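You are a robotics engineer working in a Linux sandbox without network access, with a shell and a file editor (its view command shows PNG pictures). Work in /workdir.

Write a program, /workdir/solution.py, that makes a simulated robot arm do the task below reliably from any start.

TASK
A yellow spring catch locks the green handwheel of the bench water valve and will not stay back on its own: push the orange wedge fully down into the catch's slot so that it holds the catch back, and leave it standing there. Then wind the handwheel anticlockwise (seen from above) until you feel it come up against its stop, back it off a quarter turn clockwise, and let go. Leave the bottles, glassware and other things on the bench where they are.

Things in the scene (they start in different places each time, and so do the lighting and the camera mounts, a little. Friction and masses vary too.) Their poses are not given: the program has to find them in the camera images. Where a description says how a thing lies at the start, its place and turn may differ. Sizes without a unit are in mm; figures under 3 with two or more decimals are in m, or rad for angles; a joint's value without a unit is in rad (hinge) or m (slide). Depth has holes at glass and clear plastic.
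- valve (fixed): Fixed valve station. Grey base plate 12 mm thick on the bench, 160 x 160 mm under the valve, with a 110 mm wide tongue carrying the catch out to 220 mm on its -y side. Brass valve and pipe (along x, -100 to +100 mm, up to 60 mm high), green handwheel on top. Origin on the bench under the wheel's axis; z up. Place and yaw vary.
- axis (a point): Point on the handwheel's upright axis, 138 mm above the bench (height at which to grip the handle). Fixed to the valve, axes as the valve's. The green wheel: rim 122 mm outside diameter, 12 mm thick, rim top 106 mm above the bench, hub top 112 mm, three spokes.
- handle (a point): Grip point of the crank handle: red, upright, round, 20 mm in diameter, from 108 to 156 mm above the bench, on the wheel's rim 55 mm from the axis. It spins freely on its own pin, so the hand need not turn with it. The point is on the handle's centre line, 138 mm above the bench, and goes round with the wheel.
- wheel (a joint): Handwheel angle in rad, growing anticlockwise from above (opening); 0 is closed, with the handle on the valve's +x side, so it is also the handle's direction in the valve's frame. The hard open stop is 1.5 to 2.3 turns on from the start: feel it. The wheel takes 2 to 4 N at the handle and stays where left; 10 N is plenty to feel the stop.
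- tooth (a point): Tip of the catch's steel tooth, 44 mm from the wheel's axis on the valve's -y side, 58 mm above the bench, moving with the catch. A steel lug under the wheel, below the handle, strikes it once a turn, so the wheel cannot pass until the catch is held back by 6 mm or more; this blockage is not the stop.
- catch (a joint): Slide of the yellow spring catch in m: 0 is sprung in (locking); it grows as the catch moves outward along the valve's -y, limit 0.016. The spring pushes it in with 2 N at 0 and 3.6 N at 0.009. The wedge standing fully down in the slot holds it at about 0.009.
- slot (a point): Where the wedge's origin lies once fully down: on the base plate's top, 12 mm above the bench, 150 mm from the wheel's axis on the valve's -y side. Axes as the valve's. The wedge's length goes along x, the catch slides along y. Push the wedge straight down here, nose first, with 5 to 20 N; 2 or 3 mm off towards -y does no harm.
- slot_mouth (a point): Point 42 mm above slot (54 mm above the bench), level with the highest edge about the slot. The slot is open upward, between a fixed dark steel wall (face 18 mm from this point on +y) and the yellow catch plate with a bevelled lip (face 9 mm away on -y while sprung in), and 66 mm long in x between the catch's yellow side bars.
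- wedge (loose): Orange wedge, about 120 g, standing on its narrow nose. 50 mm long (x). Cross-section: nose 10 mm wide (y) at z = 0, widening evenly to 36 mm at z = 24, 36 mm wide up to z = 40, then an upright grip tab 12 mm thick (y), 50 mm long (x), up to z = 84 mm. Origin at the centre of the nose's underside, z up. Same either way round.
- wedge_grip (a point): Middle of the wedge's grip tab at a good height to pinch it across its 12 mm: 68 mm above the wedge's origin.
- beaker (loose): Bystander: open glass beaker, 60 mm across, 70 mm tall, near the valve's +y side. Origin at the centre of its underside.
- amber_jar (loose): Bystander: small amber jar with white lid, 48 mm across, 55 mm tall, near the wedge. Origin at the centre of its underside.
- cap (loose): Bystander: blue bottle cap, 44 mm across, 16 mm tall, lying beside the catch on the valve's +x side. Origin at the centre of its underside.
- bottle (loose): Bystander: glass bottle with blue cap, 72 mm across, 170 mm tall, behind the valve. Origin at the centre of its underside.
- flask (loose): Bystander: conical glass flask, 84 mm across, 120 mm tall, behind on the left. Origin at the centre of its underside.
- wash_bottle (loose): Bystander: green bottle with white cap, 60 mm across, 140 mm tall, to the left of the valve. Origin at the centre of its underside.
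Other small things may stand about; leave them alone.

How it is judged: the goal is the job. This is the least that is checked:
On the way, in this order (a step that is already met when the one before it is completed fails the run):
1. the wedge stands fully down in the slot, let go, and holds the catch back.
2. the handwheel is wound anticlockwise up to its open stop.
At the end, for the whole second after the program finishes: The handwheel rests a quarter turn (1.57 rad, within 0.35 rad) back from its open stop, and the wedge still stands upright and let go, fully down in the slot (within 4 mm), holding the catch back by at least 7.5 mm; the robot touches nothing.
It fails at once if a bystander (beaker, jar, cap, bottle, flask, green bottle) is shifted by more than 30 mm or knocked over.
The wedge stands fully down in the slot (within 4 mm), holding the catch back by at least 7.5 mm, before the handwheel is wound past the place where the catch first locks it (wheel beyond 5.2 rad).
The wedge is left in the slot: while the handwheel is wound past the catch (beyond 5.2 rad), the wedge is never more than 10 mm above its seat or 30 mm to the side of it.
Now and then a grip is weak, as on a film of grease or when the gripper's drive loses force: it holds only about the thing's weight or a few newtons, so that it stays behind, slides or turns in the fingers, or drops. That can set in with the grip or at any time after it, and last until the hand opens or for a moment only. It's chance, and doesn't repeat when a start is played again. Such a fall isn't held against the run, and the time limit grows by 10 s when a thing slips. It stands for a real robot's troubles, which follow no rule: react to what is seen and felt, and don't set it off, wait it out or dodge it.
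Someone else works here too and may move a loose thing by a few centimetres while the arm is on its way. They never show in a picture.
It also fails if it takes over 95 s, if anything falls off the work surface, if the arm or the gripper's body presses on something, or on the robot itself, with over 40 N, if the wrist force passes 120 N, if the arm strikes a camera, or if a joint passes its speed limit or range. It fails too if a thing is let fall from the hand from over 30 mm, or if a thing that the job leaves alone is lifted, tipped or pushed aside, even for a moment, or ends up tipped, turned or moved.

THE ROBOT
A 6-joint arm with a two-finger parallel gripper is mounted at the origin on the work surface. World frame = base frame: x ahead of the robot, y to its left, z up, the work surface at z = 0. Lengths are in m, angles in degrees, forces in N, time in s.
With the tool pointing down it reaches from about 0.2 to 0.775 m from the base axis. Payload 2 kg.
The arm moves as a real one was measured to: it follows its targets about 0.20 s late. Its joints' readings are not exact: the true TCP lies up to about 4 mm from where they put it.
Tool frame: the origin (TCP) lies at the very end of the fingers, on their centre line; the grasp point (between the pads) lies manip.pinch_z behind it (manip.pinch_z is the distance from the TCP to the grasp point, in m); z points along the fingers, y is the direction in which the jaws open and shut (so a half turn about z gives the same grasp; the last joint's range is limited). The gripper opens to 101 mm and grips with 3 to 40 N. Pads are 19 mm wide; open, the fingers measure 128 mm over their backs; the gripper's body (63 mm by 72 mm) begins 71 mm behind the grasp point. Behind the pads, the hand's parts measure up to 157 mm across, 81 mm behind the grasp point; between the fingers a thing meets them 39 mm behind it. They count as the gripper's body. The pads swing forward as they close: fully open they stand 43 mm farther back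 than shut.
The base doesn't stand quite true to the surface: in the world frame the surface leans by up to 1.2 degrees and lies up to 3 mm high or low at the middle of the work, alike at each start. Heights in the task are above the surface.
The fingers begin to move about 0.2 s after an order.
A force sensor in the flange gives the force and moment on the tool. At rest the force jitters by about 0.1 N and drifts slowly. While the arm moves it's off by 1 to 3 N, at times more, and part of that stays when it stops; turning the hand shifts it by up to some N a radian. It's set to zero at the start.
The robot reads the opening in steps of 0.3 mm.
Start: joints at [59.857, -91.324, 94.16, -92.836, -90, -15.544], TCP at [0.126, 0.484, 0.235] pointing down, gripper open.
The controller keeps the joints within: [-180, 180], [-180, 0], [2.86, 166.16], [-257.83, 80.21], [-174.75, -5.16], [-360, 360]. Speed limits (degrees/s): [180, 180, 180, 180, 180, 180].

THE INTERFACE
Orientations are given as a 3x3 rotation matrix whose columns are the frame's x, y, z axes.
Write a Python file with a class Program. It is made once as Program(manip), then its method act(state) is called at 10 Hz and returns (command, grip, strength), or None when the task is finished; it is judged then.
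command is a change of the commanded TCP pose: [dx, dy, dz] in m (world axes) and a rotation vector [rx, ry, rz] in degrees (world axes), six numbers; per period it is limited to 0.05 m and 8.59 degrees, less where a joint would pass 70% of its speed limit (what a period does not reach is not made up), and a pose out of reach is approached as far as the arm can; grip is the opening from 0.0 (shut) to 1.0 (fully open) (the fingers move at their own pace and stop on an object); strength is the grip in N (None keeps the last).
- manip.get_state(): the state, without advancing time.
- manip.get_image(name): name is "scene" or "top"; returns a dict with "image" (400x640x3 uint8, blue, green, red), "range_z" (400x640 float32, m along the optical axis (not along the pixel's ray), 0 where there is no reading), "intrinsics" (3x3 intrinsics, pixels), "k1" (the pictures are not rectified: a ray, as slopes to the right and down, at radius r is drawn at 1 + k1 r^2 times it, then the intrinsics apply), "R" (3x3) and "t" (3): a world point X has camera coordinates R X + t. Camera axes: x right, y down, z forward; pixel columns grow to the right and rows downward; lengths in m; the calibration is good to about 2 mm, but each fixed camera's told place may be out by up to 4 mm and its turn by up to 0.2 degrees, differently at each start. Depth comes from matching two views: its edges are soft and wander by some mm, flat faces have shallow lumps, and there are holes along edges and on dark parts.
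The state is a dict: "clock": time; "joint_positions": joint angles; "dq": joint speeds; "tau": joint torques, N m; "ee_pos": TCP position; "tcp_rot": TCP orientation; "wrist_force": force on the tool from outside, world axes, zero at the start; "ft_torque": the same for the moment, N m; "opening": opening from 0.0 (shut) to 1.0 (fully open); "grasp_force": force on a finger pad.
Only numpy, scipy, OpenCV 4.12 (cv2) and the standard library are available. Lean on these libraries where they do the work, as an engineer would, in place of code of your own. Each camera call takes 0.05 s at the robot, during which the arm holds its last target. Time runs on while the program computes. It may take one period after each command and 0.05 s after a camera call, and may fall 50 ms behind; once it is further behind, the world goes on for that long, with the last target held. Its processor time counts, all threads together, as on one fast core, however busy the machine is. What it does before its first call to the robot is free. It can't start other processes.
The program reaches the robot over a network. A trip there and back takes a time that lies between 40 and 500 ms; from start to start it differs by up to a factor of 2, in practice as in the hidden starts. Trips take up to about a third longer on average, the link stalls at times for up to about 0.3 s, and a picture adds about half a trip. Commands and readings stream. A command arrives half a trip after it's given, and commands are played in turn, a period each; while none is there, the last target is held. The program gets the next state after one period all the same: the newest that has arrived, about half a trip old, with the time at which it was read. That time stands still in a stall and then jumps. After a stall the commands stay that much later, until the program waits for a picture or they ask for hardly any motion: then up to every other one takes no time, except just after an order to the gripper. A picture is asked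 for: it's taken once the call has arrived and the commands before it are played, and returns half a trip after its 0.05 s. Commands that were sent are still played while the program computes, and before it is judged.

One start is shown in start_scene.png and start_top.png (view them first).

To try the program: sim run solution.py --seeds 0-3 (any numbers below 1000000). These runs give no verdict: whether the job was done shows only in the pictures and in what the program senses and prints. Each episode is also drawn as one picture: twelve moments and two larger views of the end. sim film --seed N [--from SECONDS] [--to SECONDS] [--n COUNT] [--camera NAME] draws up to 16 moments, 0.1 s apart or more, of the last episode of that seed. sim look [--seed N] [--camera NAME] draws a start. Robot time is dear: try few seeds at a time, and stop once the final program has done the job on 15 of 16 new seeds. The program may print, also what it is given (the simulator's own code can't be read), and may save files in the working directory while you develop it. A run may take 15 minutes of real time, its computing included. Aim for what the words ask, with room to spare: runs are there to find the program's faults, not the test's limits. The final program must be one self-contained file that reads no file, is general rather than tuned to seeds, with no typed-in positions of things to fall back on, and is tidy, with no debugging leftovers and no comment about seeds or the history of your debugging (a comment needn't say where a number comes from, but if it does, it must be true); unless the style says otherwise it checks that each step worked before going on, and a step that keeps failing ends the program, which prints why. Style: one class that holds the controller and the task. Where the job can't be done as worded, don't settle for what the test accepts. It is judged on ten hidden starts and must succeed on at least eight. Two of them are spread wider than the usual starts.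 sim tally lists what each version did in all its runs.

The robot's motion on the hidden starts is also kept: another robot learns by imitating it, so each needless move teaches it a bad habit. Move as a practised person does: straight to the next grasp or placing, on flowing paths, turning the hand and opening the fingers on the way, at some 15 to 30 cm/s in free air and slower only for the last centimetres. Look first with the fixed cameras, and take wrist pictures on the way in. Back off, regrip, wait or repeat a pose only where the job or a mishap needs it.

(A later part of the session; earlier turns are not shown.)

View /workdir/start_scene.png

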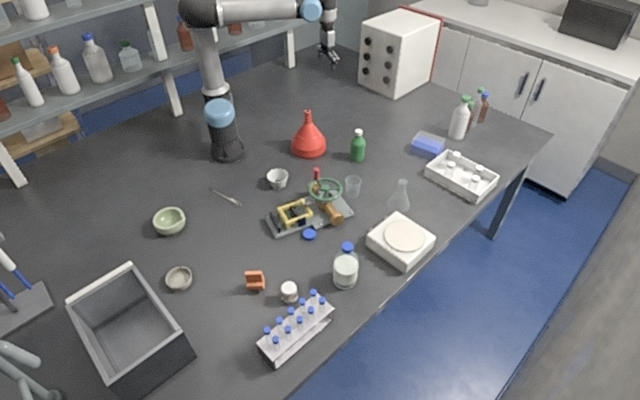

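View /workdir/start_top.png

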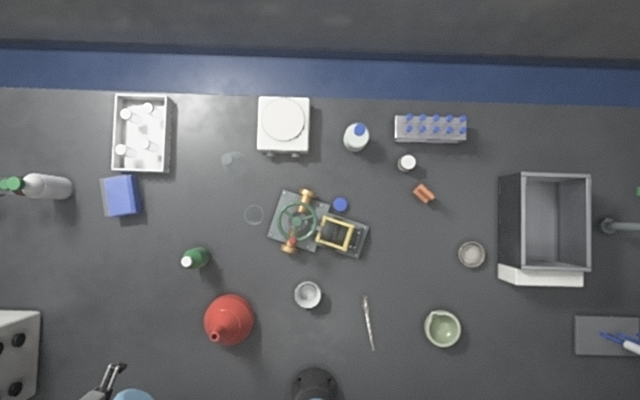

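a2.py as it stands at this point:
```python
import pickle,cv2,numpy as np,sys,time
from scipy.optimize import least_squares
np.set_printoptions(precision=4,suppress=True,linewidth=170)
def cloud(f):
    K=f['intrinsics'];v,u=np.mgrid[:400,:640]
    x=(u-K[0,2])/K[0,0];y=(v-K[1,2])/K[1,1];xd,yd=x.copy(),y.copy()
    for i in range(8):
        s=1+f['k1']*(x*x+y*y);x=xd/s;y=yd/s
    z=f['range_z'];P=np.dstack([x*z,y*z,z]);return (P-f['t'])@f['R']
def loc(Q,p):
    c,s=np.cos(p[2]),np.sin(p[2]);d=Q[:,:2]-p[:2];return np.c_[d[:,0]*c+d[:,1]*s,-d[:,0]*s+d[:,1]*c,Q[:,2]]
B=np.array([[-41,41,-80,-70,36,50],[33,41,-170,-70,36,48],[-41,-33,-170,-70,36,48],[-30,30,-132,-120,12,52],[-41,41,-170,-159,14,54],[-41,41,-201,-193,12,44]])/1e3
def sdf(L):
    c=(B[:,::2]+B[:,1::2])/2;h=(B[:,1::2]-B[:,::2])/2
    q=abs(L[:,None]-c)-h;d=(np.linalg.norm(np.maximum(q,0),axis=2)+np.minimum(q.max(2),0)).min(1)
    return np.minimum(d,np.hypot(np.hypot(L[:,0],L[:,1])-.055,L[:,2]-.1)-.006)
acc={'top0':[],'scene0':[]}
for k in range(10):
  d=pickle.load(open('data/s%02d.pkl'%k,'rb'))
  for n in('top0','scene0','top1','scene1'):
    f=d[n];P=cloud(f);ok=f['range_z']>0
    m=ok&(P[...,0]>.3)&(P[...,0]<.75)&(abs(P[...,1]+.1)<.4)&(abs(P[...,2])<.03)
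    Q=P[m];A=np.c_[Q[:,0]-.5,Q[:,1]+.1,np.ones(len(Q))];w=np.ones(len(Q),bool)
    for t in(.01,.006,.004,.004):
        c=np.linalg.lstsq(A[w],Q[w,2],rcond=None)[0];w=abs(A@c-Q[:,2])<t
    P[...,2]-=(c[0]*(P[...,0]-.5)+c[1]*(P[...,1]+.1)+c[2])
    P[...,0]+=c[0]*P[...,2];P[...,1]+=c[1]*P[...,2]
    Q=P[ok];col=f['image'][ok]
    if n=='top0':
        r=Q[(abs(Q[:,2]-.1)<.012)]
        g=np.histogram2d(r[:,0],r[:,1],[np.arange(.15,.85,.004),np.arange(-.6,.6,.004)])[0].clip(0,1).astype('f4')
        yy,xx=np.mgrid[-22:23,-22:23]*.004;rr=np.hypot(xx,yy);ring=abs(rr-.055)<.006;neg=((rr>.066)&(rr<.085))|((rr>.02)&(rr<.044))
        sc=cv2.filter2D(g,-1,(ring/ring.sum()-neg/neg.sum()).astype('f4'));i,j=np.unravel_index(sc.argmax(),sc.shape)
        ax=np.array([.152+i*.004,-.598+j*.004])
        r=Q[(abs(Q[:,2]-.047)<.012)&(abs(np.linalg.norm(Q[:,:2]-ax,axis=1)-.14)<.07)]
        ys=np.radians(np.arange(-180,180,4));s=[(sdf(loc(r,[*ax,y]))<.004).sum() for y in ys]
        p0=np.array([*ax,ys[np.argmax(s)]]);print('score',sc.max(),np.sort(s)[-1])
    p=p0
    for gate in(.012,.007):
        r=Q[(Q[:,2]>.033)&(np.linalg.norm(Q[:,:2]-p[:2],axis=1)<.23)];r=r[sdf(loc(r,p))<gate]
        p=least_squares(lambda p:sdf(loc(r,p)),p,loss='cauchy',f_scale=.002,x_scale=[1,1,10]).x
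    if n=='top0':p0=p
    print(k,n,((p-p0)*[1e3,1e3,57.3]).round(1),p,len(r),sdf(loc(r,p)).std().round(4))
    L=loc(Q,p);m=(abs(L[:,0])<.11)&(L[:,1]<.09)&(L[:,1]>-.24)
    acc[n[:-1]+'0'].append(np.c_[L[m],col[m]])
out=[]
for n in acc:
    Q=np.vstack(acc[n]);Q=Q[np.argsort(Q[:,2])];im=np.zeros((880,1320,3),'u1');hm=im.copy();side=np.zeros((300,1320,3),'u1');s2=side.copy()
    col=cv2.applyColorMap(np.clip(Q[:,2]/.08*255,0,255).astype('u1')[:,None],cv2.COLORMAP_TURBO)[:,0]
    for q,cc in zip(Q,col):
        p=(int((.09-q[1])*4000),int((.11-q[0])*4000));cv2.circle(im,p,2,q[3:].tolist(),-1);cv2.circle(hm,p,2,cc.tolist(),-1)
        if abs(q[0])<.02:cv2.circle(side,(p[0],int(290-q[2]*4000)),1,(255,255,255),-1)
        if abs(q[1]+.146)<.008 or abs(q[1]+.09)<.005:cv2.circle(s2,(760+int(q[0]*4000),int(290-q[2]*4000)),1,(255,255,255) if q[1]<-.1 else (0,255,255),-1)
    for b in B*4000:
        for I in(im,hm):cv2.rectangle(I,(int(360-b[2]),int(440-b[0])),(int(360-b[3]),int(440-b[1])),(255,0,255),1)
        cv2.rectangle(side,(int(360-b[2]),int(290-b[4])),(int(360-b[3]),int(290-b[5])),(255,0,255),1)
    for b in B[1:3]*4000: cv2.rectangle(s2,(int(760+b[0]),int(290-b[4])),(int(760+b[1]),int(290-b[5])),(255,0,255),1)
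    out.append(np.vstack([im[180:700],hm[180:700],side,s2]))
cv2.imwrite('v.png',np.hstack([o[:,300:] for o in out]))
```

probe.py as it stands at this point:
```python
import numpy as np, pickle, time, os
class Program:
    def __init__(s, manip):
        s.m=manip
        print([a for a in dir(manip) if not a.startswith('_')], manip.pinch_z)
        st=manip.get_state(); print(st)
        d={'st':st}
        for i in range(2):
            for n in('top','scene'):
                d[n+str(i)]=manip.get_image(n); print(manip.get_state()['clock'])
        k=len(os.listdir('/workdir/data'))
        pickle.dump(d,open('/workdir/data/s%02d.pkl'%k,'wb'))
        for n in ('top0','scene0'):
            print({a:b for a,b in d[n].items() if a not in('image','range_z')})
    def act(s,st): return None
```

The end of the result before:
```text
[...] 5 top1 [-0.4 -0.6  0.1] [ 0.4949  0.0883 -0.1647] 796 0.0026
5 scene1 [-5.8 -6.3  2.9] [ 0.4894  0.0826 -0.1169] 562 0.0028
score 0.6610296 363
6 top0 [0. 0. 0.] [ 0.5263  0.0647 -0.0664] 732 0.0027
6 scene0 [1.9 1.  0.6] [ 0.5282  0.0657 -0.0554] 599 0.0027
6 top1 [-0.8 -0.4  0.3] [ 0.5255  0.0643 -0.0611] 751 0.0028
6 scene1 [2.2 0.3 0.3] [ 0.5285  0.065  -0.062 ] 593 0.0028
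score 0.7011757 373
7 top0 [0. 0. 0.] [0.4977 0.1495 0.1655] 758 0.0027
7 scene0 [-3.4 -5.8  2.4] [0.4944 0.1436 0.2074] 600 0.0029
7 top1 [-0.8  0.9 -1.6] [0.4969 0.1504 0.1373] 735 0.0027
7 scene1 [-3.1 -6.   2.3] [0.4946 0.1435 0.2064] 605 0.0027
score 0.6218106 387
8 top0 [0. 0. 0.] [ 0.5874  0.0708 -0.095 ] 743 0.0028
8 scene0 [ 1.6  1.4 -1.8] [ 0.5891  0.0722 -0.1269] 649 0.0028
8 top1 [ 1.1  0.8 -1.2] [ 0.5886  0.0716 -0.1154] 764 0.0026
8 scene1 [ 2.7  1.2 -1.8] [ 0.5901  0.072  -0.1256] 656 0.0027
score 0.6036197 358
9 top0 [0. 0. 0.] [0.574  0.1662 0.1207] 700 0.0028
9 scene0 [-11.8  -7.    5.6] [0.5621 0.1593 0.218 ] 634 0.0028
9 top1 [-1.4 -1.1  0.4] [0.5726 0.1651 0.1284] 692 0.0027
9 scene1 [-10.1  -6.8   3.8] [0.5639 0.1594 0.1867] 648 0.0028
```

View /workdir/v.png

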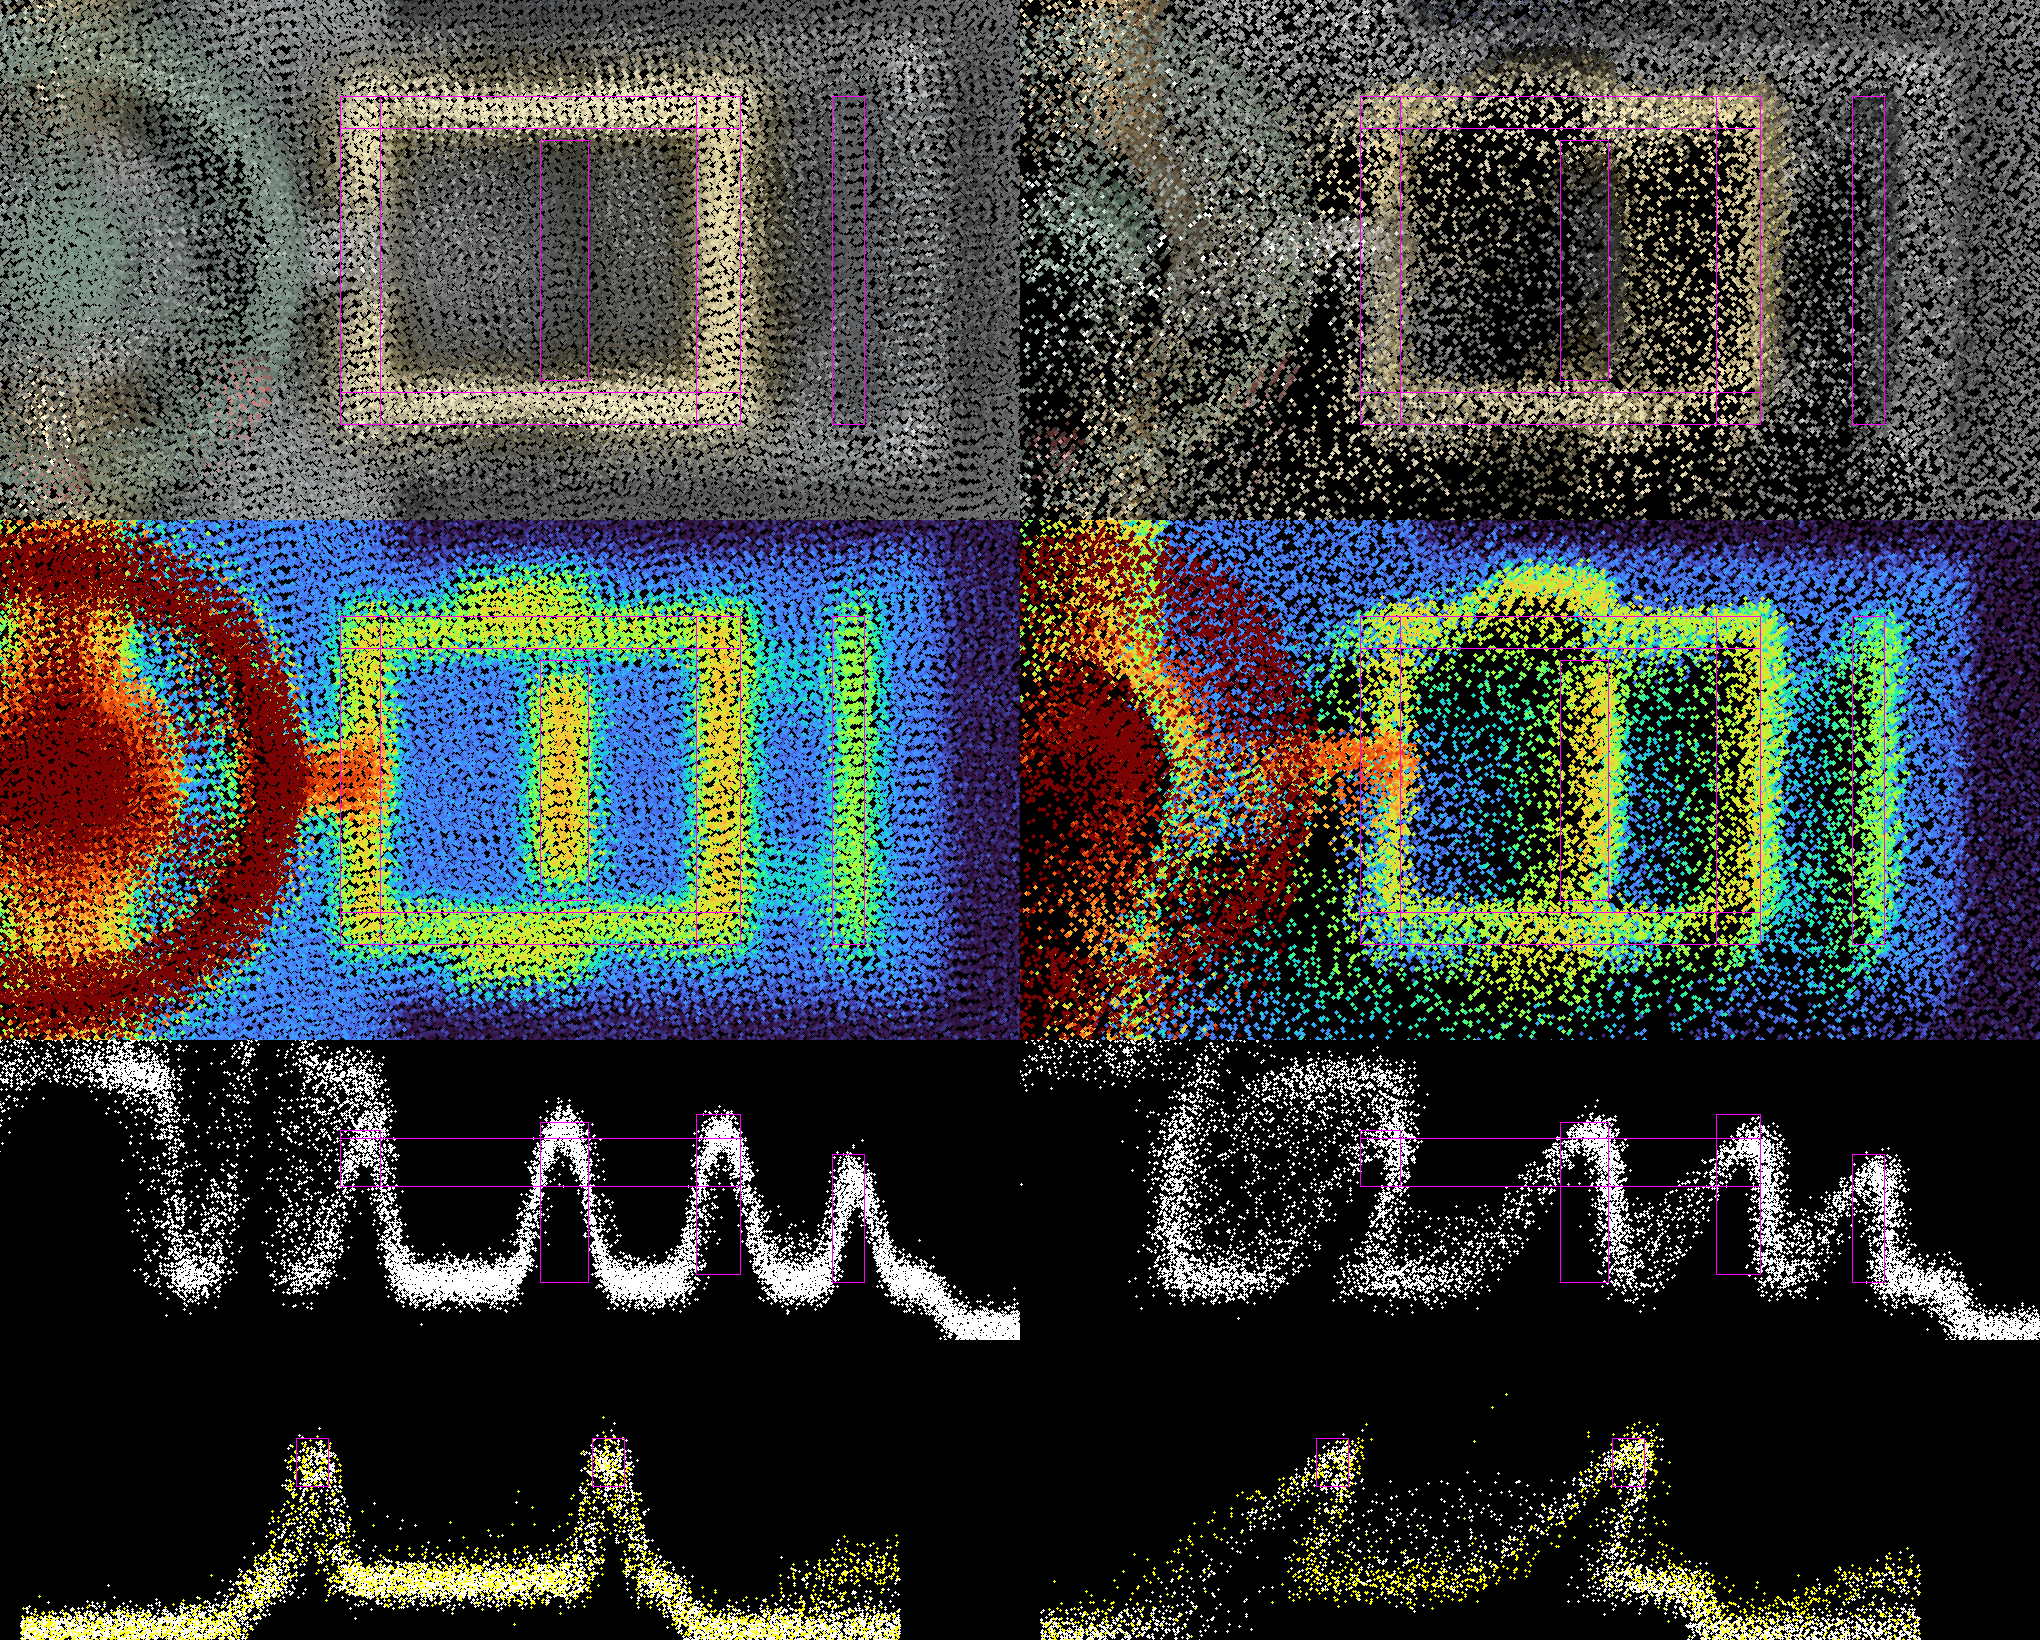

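```bash
cd /workdir; cat > a3.py <<'E'
import pickle,cv2,numpy as np
rows=[]
for k in (0,3,5,6,9):
  d=pickle.load(open('data/s%02d.pkl'%k,'rb'));row=[]
  for n,(x0,y0) in(('top0',(190,150)),('scene0',(180,150))):
    im=d[n]['image'][y0:y0+150,x0:x0+300].astype('f4');b,g,r=cv2.split(im)
    o=(r-g)/(r+20);y=(g-b)/(r-b+8)
    c=cv2.applyColorMap(np.clip(o/.6*255,0,255).astype('u1'),cv2.COLORMAP_TURBO)
    c2=cv2.applyColorMap(np.clip((y+.1)/.9*255,0,255).astype('u1'),cv2.COLORMAP_TURBO);c2[r-b<25]=0
    row+=[c,c2]
  rows.append(np.hstack(row))
cv2.imwrite('v.png',cv2.resize(np.vstack(rows),None,fx=1.7,fy=1.7))
cv2.imwrite('v2.png',cv2.resize(cv2.applyColorMap(np.arange(256,dtype='u1')[None],cv2.COLORMAP_TURBO),(600,30)))
exec(open('a2.py').read().split('def loc')[0])
P=cloud(d['top0']);m=(np.hypot(P[...,0]-.25,P[...,1]-.25)<.12)&(d['top0']['range_z']>0);print(P[m][np.argsort(P[m][:,2])[-5:]])
E
python3 a3.py
```

View /workdir/v.png

```text
[[0.2457 0.3322 0.5929]
 [0.2456 0.3218 0.5931]
 [0.2475 0.3285 0.5935]
 [0.2479 0.3334 0.5939]
 [0.2462 0.3264 0.5942]]
/workdir/a3.py:7: RuntimeWarning: divide by zero encountered in divide
  o=(r-g)/(r+20);y=(g-b)/(r-b+8)
```

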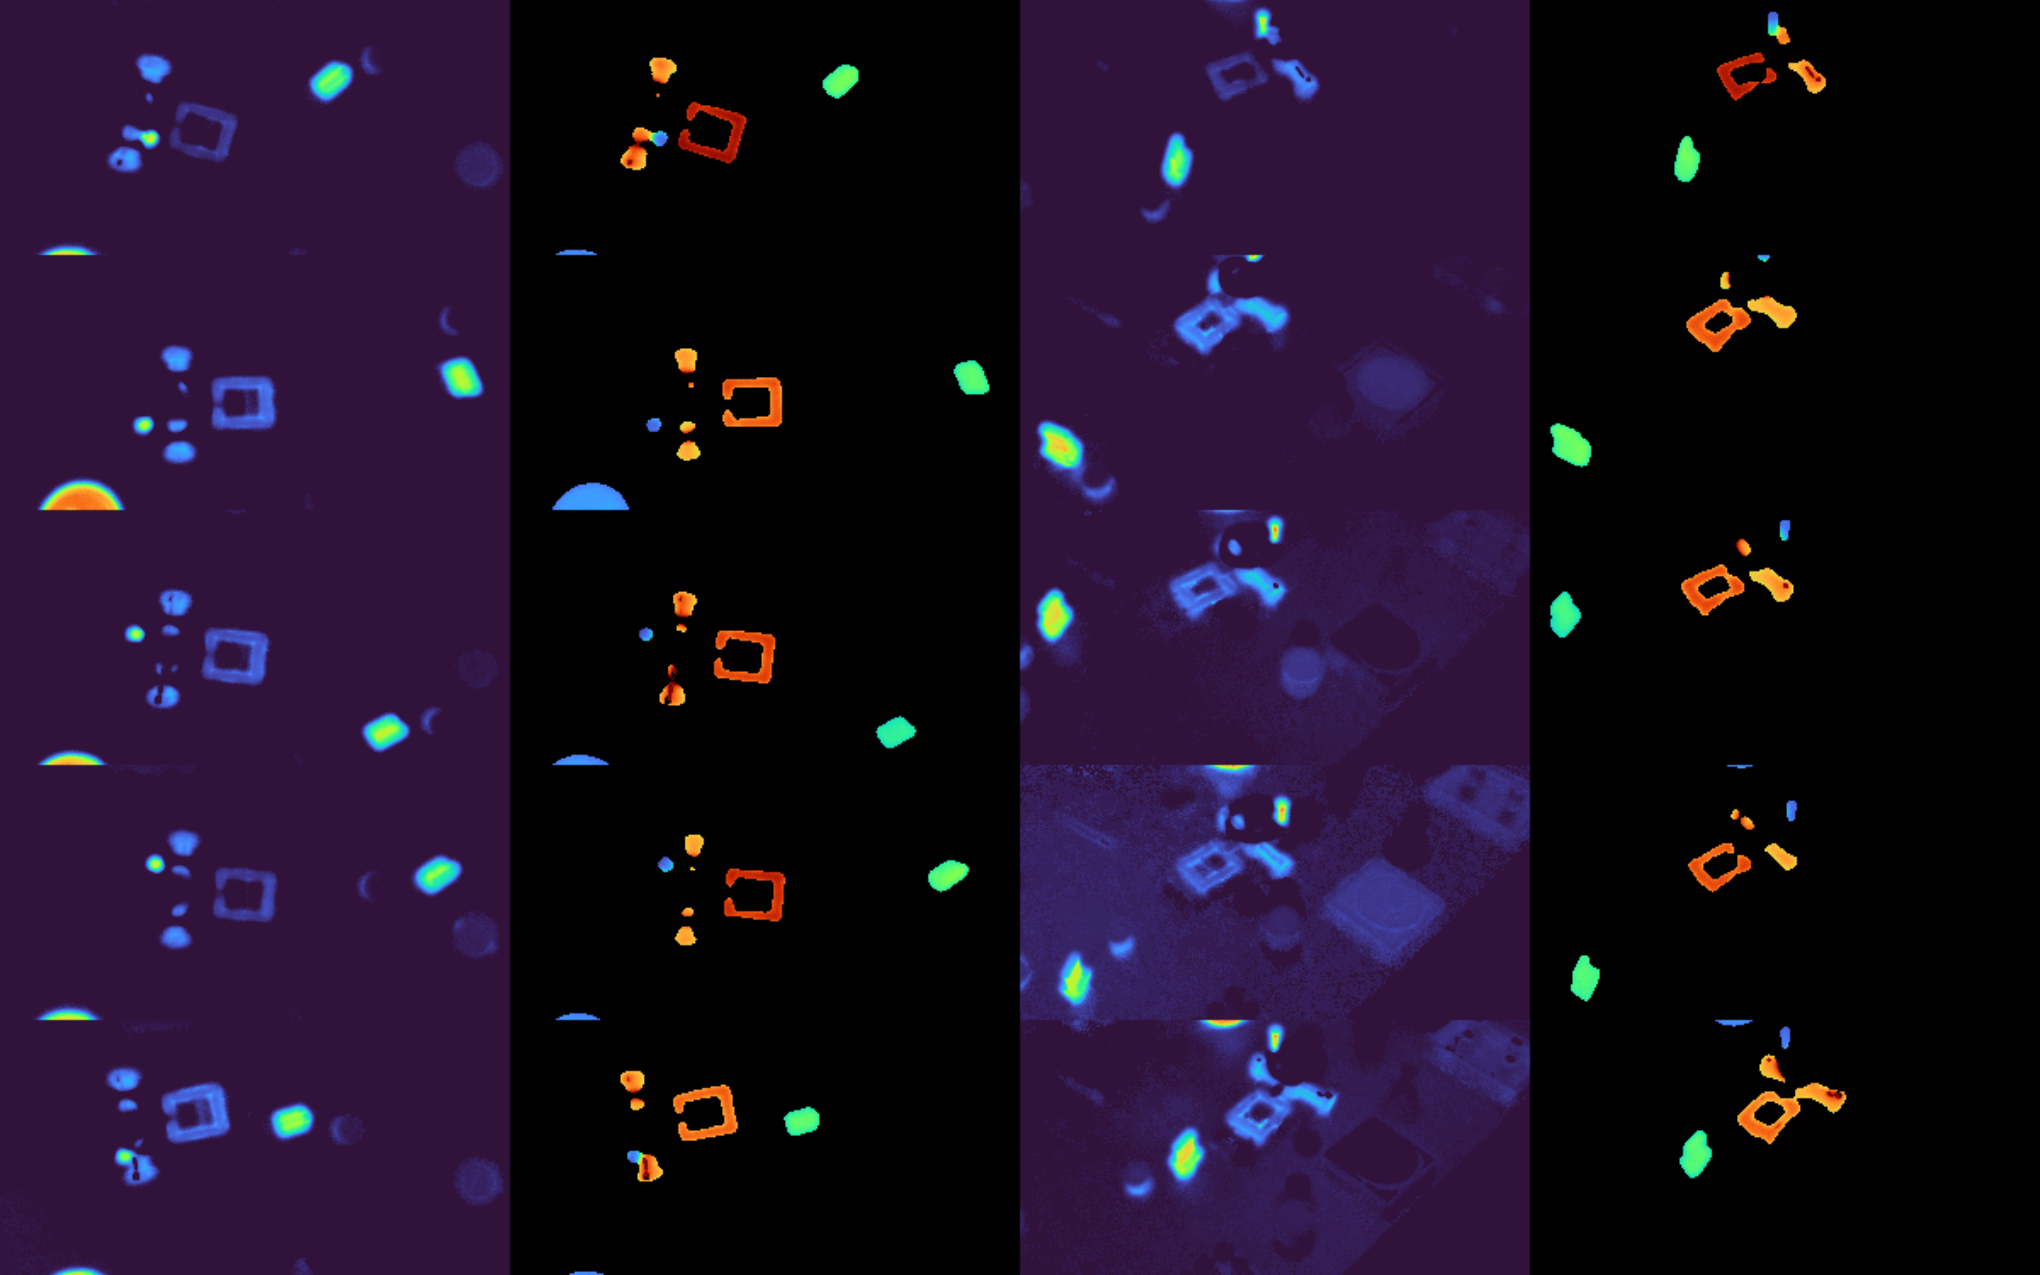

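```bash
cd /workdir; cat > head.py <<'E'
"""Wedge the valve's spring catch back, wind the handwheel to its stop and back it off a quarter turn.

Everything is worked out in the bench frame: the world frame levelled so that the bench is z = 0.
A pose is a pair (position, rotation matrix). Units are m, rad, N and s.
"""
import cv2
import numpy as np
from scipy.optimize import least_squares
from scipy.spatial.transform import Rotation

MM = 1e-3
X, Y, Z = np.eye(3)
DT = 0.1

# Solids, in mm. A box is (x0, x1, y0, y1, z0, z1).
VALVE_BOXES = [
    (-80, 80, -80, 80, 0, 12), (-55, 55, -220, -80, 0, 12),      # base plate, tongue
    (-100, 100, -14, 14, 12, 50), (-24, 24, -24, 24, 12, 66),    # pipe, valve body
    (-11, 11, -11, 11, 66, 112), (-7, 7, -80, -44, 50, 62),      # hub, tooth
    (-41, 41, -80, -70, 36, 50), (-41, 41, -170, -159, 14, 53),  # catch: front bar, plate
    (-41, -33, -170, -70, 36, 48), (33, 41, -170, -70, 36, 48),  # catch: side bars
    (-52, -42, -132, -100, 12, 48), (42, 52, -132, -100, 12, 48),  # guides
    (-27, 27, -132, -120, 12, 52), (-41, 41, -202, -194, 12, 44),  # fixed wall, spring seat
]
WEDGE_BODY = (-25, 25, -18, 18, 0, 40)
WEDGE_TAB = (-25, 25, -6, 6, 40, 84)
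WEDGE_FLANKS = [((0, 24, -13), -2000, 120), ((0, -24, -13), -2000, 120)]  # (normal, low, high)
WEDGE_MIDDLE = np.array([0, 0, 40]) * MM
WEDGE_GRIP = np.array([0, 0, 68]) * MM
SLOT = np.array([0, -150, 12]) * MM
CRANK, RIM_HEIGHT, RIM_TUBE = 55 * MM, 100 * MM, 6 * MM
HANDLE_GRIP, HANDLE_TOP, HANDLE_RADIUS = 138 * MM, 156 * MM, 10 * MM

E
cat > perc.py <<'E'
    # ------------------------------------------------------------------ geometry

    @staticmethod
    def turn(rotvec):
        return cv2.Rodrigues(np.asarray(rotvec, float))[0]

    @staticmethod
    def rotvec(rot):
        return Rotation.from_matrix(rot).as_rotvec()

    @staticmethod
    def heading(v):
        return np.arctan2(v[1], v[0])

    @staticmethod
    def wrap(angle, period=2 * np.pi):
        return (angle + period / 2) % period - period / 2

    @staticmethod
    def convex(box, cuts=()):
        """A convex solid as the space between pairs of parallel planes: (normals, lows, highs)."""
        slabs = list(zip(np.eye(3), box[::2], box[1::2])) + list(cuts)
        normals, lows, highs = (np.array(column, np.float32) for column in zip(*slabs))
        return normals, lows[:, None] * MM, highs[:, None] * MM

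    @staticmethod
    def cast(solids, eye, rays):
        """Depth at which each ray (3 x N) from the eye first meets a solid, inf where it misses."""
        depth = np.full(rays.shape[1], np.inf, np.float32)
        for normals, lows, highs in solids:
            start, pace = (normals @ eye)[:, None], 1 / (normals @ rays + 1e-9)
            a, b = (lows - start) * pace, (highs - start) * pace
            enter, leave = np.minimum(a, b).max(0), np.maximum(a, b).min(0)
            depth = np.where(enter < leave, np.minimum(depth, enter), depth)
        return depth

    def cast_wedge(self, eye, rays):
        return self.cast(self.wedge_solids, eye, rays)

    def cast_valve(self, eye, rays):
        """The valve's boxes, and the wheel's rim taken as a tube that is straight where a ray passes."""
        level = (RIM_HEIGHT - eye[2]) / rays[2]
        flat = eye[:2, None] + level * rays[:2]
        radius = np.hypot(*flat) + 1e-9
        off, outward = radius - CRANK, (flat * rays[:2]).sum(0) / radius
        a, b = outward ** 2 + rays[2] ** 2, off * outward
        root = b * b - a * (off ** 2 - RIM_TUBE ** 2)
        rim = np.where(root > 0, level - (b + np.sqrt(np.abs(root))) / a, np.inf)
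        return np.minimum(rim, self.cast(self.valve_solids, eye, rays))

    # ------------------------------------------------------------------ seeing

    @staticmethod
    def pixel_rays(shot):
        """World direction of every pixel's ray, scaled to unit depth."""
        k = shot["intrinsics"]
        rows, cols = np.indices(shot["range_z"].shape, np.float32)
        x, y = (cols - float(k[0, 2])) / float(k[0, 0]), (rows - float(k[1, 2])) / float(k[1, 1])
        drawn, stretch = x * x + y * y, 1.0
        for _ in range(5):
            stretch = 1 + float(shot["k1"]) * drawn / stretch ** 2
        return cv2.transform(cv2.merge([x / stretch, y / stretch, np.ones_like(x)]), shot["R"].T)

    def level_bench(self, shots):
        """Fit the bench in each camera, level each camera by its own fit, and the robot by their mean."""
        fits = []
        for name, shot in shots.items():
            eye, rays = -shot["R"].T @ shot["t"], self.pixel_rays(shot)
            p = (eye + rays[::3, ::3] * shot["range_z"][::3, ::3, None]).reshape(-1, 3)
            p = p[(p[:, 0] > 0.25) & (np.hypot(p[:, 0], p[:, 1]) < 0.8) & (abs(p[:, 1]) < 0.5)]
            design, plane = np.c_[p[:, :2], np.ones(len(p))], np.zeros(3)
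            for band in (0.025, 0.01, 0.005, 0.004):
                on = abs(design @ plane - p[:, 2]) < band
                plane = np.linalg.lstsq(design[on], p[on, 2], rcond=None)[0]
            tilt = self.turn([-plane[1], plane[0], 0])
            self.cameras[name] = tilt @ (eye - plane[2] * Z), cv2.transform(rays, tilt)
            fits.append(plane)
        plane = np.mean(fits, axis=0)
        self.tilt, self.origin = self.turn([-plane[1], plane[0], 0]), plane[2] * Z

    def develop(self, name, shot):
        """A picture's points in the bench frame, with its orange and red pixels picked out."""
        eye, rays = self.cameras[name]
        depth = shot["range_z"]
        points = rays * depth[..., None] + eye.astype(np.float32)
        blue, green, red = cv2.split(shot["image"].astype(np.float32))
        warm = (red - green > 0.17 * (red + 20)) & (depth > 0)
        hue = (green - blue) / (abs(red - blue) + 8)
        return dict(name=name, eye=eye, rays=rays, depth=depth, points=points,
                    orange=warm & (hue > 0.17) & (hue < 0.47), red=warm & (hue < 0.22))

    def patch(self, view, mask, margin):
        """The window about a mask's pixels, with its rays at twice the picture's resolution."""
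        x, y, w, h = cv2.boundingRect(mask.astype(np.uint8))
        window = np.s_[max(y - margin, 0):y + h + margin, max(x - margin, 0):x + w + margin]
        rays = cv2.resize(view["rays"][window], None, fx=2, fy=2).reshape(-1, 3).T.copy()
        depth = view["depth"][window]
        return dict(window=window, eye=view["eye"], rays=rays, depth=depth, use=depth > 0,
                    behind=-float(view["eye"][2]) / rays[2])

    @staticmethod
    def trace(patch, cast, pose):
        pos, rot = pose
        return cast((rot.T @ (patch["eye"] - pos)).astype(np.float32), rot.T.astype(np.float32) @ patch["rays"])

    @staticmethod
    def soften(patch, fine):
        """A traced depth as the camera would report it."""
        h, w = patch["depth"].shape
        fine = cv2.GaussianBlur(fine.astype(np.float32).reshape(2 * h, 2 * w), (0, 0), BLUR)
        return cv2.resize(fine, (w, h), interpolation=cv2.INTER_AREA)

    def mismatch(self, patches, cast, pose):
        return np.concatenate([
            (self.soften(p, np.minimum(self.trace(p, cast, pose), p["behind"])) - p["depth"])[p["use"]]
            for p in patches])

    def refine(self, patches, cast, pose, shifts, turns, pivot, rounds=4):
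        """Move a solid along and about the given axes until its rendered depth matches the pictures."""
        steps = np.array([np.r_[1.5 * MM * a, 0, 0, 0] for a in shifts]
                         + [np.r_[0, 0, 0, a] for a in turns])

        def moved(pose, step):
            rot = self.turn(step[3:]) @ pose[1]
            return pose[0] + step[:3] + (pose[1] - rot) @ pivot, rot

        for i in range(rounds):
            steps = -steps
            error = self.mismatch(patches, cast, pose)
            slope = np.transpose([self.mismatch(patches, cast, moved(pose, s)) - error for s in steps])
            weight = 1 / np.hypot(1, error / (0.015 if i < rounds / 2 else 0.007))
            amount = np.linalg.lstsq(slope * weight[:, None], -error * weight, rcond=None)[0]
            pose = moved(pose, np.clip(1.5 * amount, -3, 3) @ steps)
        return pose

    def find_valve(self, views):
        """The valve's pose in each view; the rim's ring and the catch's bars give the first guess."""
        p = views[0]["points"].reshape(-1, 3)
        cell, reach = 4 * MM, 0.8
        rim = p[abs(p[:, 2] - RIM_HEIGHT) < 0.012]
        edges = np.arange(-reach, reach, cell)
        grid = np.histogram2d(rim[:, 0], rim[:, 1], [edges, edges])[0].clip(0, 1)
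        r = np.hypot(*np.mgrid[-22:23, -22:23]) * cell
        ring, empty = abs(r - CRANK) < RIM_TUBE, (abs(r - 0.032) < 0.012) | (abs(r - 0.076) < 0.01)
        score = cv2.filter2D(grid, -1, ring / ring.sum() - empty / empty.sum())
        if score.max() < 0.3:
            raise RuntimeError("the handwheel is not to be seen")
        axis = np.r_[edges[list(np.unravel_index(score.argmax(), score.shape))] + cell / 2, 0]

        bars = p[abs(p[:, 2] - 0.047) < 0.012] - axis
        bars = bars[abs(np.hypot(bars[:, 0], bars[:, 1]) - 0.15) < 0.06]
        boxes = np.array([b for b in VALVE_BOXES if b[2] < -100 and b[5] > 40]) * MM

        def on_bars(rot):
            q = (bars @ rot)[:, None, :2]
            return ((q > boxes[:, [0, 2]] - MM) & (q < boxes[:, [1, 3]] + MM)).all(2).any(1).sum()

        guess = axis, max((self.turn(a * Z) for a in np.radians(np.arange(0, 360, 3))), key=on_bars)
        poses = {}
        for view in views:
            q = cv2.transform(view["points"], np.c_[guess[1].T, -guess[1].T @ guess[0]])
            near = (abs(q[..., 0]) < 0.07) & (q[..., 1] > -0.23) & (q[..., 1] < 0.07) & (q[..., 2] < 0.115)
            patch = self.patch(view, near, 0)
            patch["use"] &= near[patch["window"]]
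            guess = self.refine([patch], self.cast_valve, guess, [X, Y], [0.012 * Z], SLOT / 2)
            poses[view["name"]] = guess
        return poses

    def wedge_patch(self, view):
        """The window about the wedge, less the pixels that show other things; None if it is unseen."""
        p = view["points"]
        orange = view["orange"] & (p[..., 2] > -0.01) & (p[..., 2] < 0.25) & (p[..., 0] > 0.1) \
            & (np.hypot(p[..., 0], p[..., 1]) < 0.85)
        count, labels, stats, _ = cv2.connectedComponentsWithStats(orange.astype(np.uint8))
        if count < 2 or stats[1:, cv2.CC_STAT_AREA].max() < 40:
            return None
        blob = labels == 1 + stats[1:, cv2.CC_STAT_AREA].argmax()
        patch = self.patch(view, blob, 5)
        valve = self.trace(patch, self.cast_valve, self.valve_seen[view["name"]])
        patch["behind"] = np.minimum(patch["behind"], valve)
        blob = blob[patch["window"]]
        patch["use"] &= blob | (patch["depth"] > self.soften(patch, patch["behind"]) - 0.012)
        patch["blob"] = blob
        patch["centre"] = p[patch["window"]][blob].mean(0)
        return patch

    def fit_wedge(self, patches, rotations):
        """Pose of the wedge, starting from the best of the given rotations, and the share it explains."""
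        def placed(rot):
            pos = patches[0]["centre"] - rot @ WEDGE_MIDDLE
            for _ in range(2):
                shift = []
                for p in patches:
                    depth = self.trace(p, self.cast_wedge, (pos, rot))
                    hit = depth < p["behind"]
                    if hit.any():
                        shift.append(p["centre"] - p["eye"] - (p["rays"][:, hit] * depth[hit]).mean(1))
                pos = pos + (np.mean(shift, axis=0) if shift else 0)
            return pos, rot

        def cost(pose):
            return np.minimum(abs(self.mismatch(patches, self.cast_wedge, pose)), 0.02).mean()

        return min(map(placed, rotations), key=cost)

    def find_handle(self, view):
        """The handle's direction about the wheel's axis, or None if it is unseen."""
        axis = self.valve_seen[view["name"]][0]
        p = view["points"][view["red"]] - axis
        p = p[(abs(np.hypot(p[:, 0], p[:, 1]) - CRANK) < 0.02) & (p[:, 2] > 0.115) & (p[:, 2] < 0.165)]
        if len(p) < 6:
            return None
        towards = (view["eye"] - axis - p.mean(0))[:2] / np.linalg.norm(view["eye"] - axis)
        return self.heading(np.median(p[:, :2], axis=0) - 0.6 * HANDLE_RADIUS * towards)
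E
cat > t1.py <<'E'
import sys,pickle,time
src=open('head.py').read()+'BLUR=1.6\nclass Program:\n'+open('perc.py').read();exec(src)
np.set_printoptions(precision=1,suppress=True,linewidth=170);cv2.setNumThreads(1)
def mk():
    s=Program();s.cameras={};s.valve_solids=[s.convex(b) for b in VALVE_BOXES];s.wedge_solids=[s.convex(WEDGE_BODY,WEDGE_FLANKS),s.convex(WEDGE_TAB)];return s
f=lambda p,o=0*X:np.r_[(p[0]+p[1]@o)*1e3,np.degrees(Program.heading(p[1][:,0]))]
ims=[]
for k in range(10):
    d=pickle.load(open('data/s%02d.pkl'%k,'rb'));res=[]
    for i in '01':
        s=mk();t=time.time();shots={n:d[n+i] for n in('top','scene')};s.level_bench(shots);V=[s.develop(n,shots[n]) for n in shots];t1=time.time()
        s.valve_seen=s.find_valve(V);t2=time.time()
        W=[]
        for v in V:
            p=[s.wedge_patch(v)];w=s.fit_wedge(p,[s.turn(a*Z) for a in np.arange(12)*np.pi/12]);w=s.refine(p,s.cast_wedge,w,[X,Y,Z],[.05*Z],WEDGE_MIDDLE,6);W.append(w)
            w6=s.refine(p,s.cast_wedge,w,[X,Y,Z],.05*np.eye(3),WEDGE_MIDDLE,4)
        t3=time.time()
        a,b=f(s.valve_seen['top'],SLOT),f(s.valve_seen['scene'],SLOT)
        print(k,'slot',a[[0,1,3]],(b-a)[[0,1,3]],'wedge',f(W[0]),f(W[1])-f(W[0]),'tilt',np.degrees((w6[1].T@Z)[:2]),'hand',np.degrees([s.find_handle(v) for v in V]),np.array([t1-t,t2-t1,t3-t2])*1e3)
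    if k<3:
        for v in V:
            q=(v['points']-s.valve_seen['top'][0])@s.valve_seen['top'][1];near=(abs(q[...,0])<.07)&(q[...,1]>-.23)&(q[...,1]<.07)&(q[...,2]<.115)
            p=s.patch(v,near,0);p2=s.wedge_patch(v)
            for p,c,ps in((p,s.cast_valve,s.valve_seen[v['name']]),(p2,s.cast_wedge,W[v['name']=='scene'])):
                e=s.soften(p,np.minimum(s.trace(p,c,ps),p['behind']))-p['depth'];im=cv2.applyColorMap(np.clip(128+e*6000,0,255).astype('u1'),cv2.COLORMAP_TURBO);im[~p['use']]=0
                ims.append(cv2.resize(im,(480,360),interpolation=0))
cv2.imwrite('v.png',np.vstack([np.hstack(ims[i:i+4]) for i in(0,4,8)]))
E
OMP_NUM_THREADS=1 python3 t1.py
```

View /workdir/v.png

```text
0 slot [508.4  -4.3 -16.4] [-5.2 -3.4  0.5] wedge [ 607.5 -212.6    4.1  129. ] [-3.  -0.9 -5.9 -1.3] tilt [-0.9  1.4] hand [-138.3 -142.4] [134.6 222.4  53.6]
0 slot [508.3  -4.9 -16.1] [-5.2 -2.9  0.2] wedge [ 608.6 -213.2    3.   128.9] [-3.2 -1.5 -4.  -2.1] tilt [-0.3  1.1] hand [-140.5 -141.6] [128.7 160.5  64.8]
1 slot [604.7 115.6  16. ] [ 1.5 -6.8 -0.8] wedge [ 394.4 -357.3   -0.2   88.9] [-0.5 -6.4 -2.7  4.8] tilt [-0.2  0.8] hand [152.5 149.5] [ 31.6 165.   39.8]
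1 slot [604.5 114.7  15.5] [ 1.2 -6.1 -0. ] wedge [ 395.1 -356.1    0.6   90.2] [ 0.2 -7.9 -0.8  1.6] tilt [0.  1.5] hand [152.  147.8] [ 24.2 137.6  38.3]
2 slot [466.9 -16.7 -14.4] [-1.4 -1.6  0.2] wedge [ 496.3 -275.4   -0.4  148.3] [ 0.5 -0.5 -1.1  6.6] tilt [ 5.1 -1.7] hand [111.8 109.7] [ 24.3 146.1  42.2]
2 slot [466.  -16.  -14.7] [-1.2 -1.2  0.6] wedge [ 496.2 -275.5   -1.5  152.3] [ 0.7 -0.3 -0.7  3.2] tilt [ 1.3 -1.4] hand [111.5 107.6] [ 24.  139.2  41.4]
3 slot [465.5 -55.2   2.7] [ 0.8 -1.4  0.7] wedge [ 521.2 -430.2   -2.6   24.6] [-0.4  1.3  0.9  0.8] tilt [1.6 0.5] hand [121.7 124.4] [ 19.5 112.9  42.3]
3 slot [465.  -55.    2.5] [ 0.3 -1.9  0.8] wedge [ 521.3 -430.6   -0.8   22.4] [-2.1  1.1 -1.2  2.6] tilt [-0.4 -2.4] hand [120.9 123. ] [ 22.4 149.9  56.8]
4 slot [466.4 -92.4 -13.6] [-2.8  0.1  0.2] wedge [ 526.9 -250.6    2.1   29.7] [-1.7  1.  -4.9  1.1] tilt [-0.9  0.1] hand [101.8 107.2] [ 25.5 177.9  57.6]
4 slot [465.9 -92.5 -13.8] [-4.2  0.9 -0.3] wedge [ 527.2 -251.1   -1.4   31.2] [-1.5  1.8 -1.2  2.9] tilt [0.6 1.4] hand [102.4 105. ] [ 28.8 170.   48.6]
5 slot [472.5 -58.7  -7.5] [ 1.7 -7.1  0.8] wedge [ 331.7 -305.6    0.6  114.7] [ 1.7 -6.8 -3.3  6.9] tilt [-4.1  1.4] hand [58.  54.4] [ 26.6 162.2  56.7]
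5 slot [472.4 -59.4  -7.5] [ 0.8 -6.3  0.7] wedge [ 331.9 -306.7   -0.3  118.5] [ 2.4 -7.6 -2.2  2.1] tilt [-2.2  0.8] hand [58. 54.] [ 26.5 176.5  57.5]
6 slot [519.9 -86.5  -4.1] [1.2 0.6 0. ] wedge [ 561.  -410.7   -1.4  127.8] [ 3.9 -1.1 -0.3 -1.2] tilt [1.5 1.7] hand [34.9 36.3] [ 28.8 153.2  60.2]
6 slot [519.5 -86.3  -3.9] [ 1.1 -0.3 -0.5] wedge [ 561.1 -410.4   -2.   126.7] [ 3.1 -1.4  0.7 -0.4] tilt [-1.3 -0.5] hand [33.9 33.2] [ 30.7 162.4  58.6]
7 slot [519.7   0.6  10.1] [ 5.9 -4.5 -0.3] wedge [ 544.1 -399.    -2.    19. ] [ 8.4 -0.2  2.7  2. ] tilt [ 1.1 -2. ] hand [113.1 110.7] [ 27.6 154.4  53.2]
7 slot [519.8   0.2  10.1] [ 5.1 -4.1 -0.5] wedge [ 545.1 -398.4   -2.1   18.9] [ 6.7 -0.9  1.7 -0.3] tilt [ 1.3 -2.3] hand [111.9 109.4] [ 24.  147.5  63.6]
8 slot [569.7 -77.6  -9. ] [ 0.1  0.4 -0.3] wedge [ 479.6 -343.5   -1.2   81.1] [ 0.8  3.5  0.1 -0.1] tilt [-3.2  2.6] hand [107.8 107.2] [ 27.7 181.5  52. ]
8 slot [569.3 -77.3  -9.3] [0.5 0.2 0.3] wedge [ 480.9 -342.    -0.4   82.8] [-2.2  1.1 -0.3 -4.2] tilt [-2.6  0.9] hand [110.6 107.6] [ 23.7 178.2  61.9]
9 slot [595.9  14.6   9.1] [-3.  -3.3  0.7] wedge [ 573.1 -135.1   -3.1  106.5] [-3.3 -2.   0.5  5.8] tilt [-0.6  1.2] hand [-177.4 -179.8] [ 26.  187.8  49.6]
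9 slot [596.2  14.5   9.4] [-4.  -3.3  0.5] wedge [ 572.  -135.5   -0.9  106.9] [-2.  -1.2 -2.   8.8] tilt [-0.9  1.5] hand [-177.9 -178.8] [ 23.7 200.   79.5]
```

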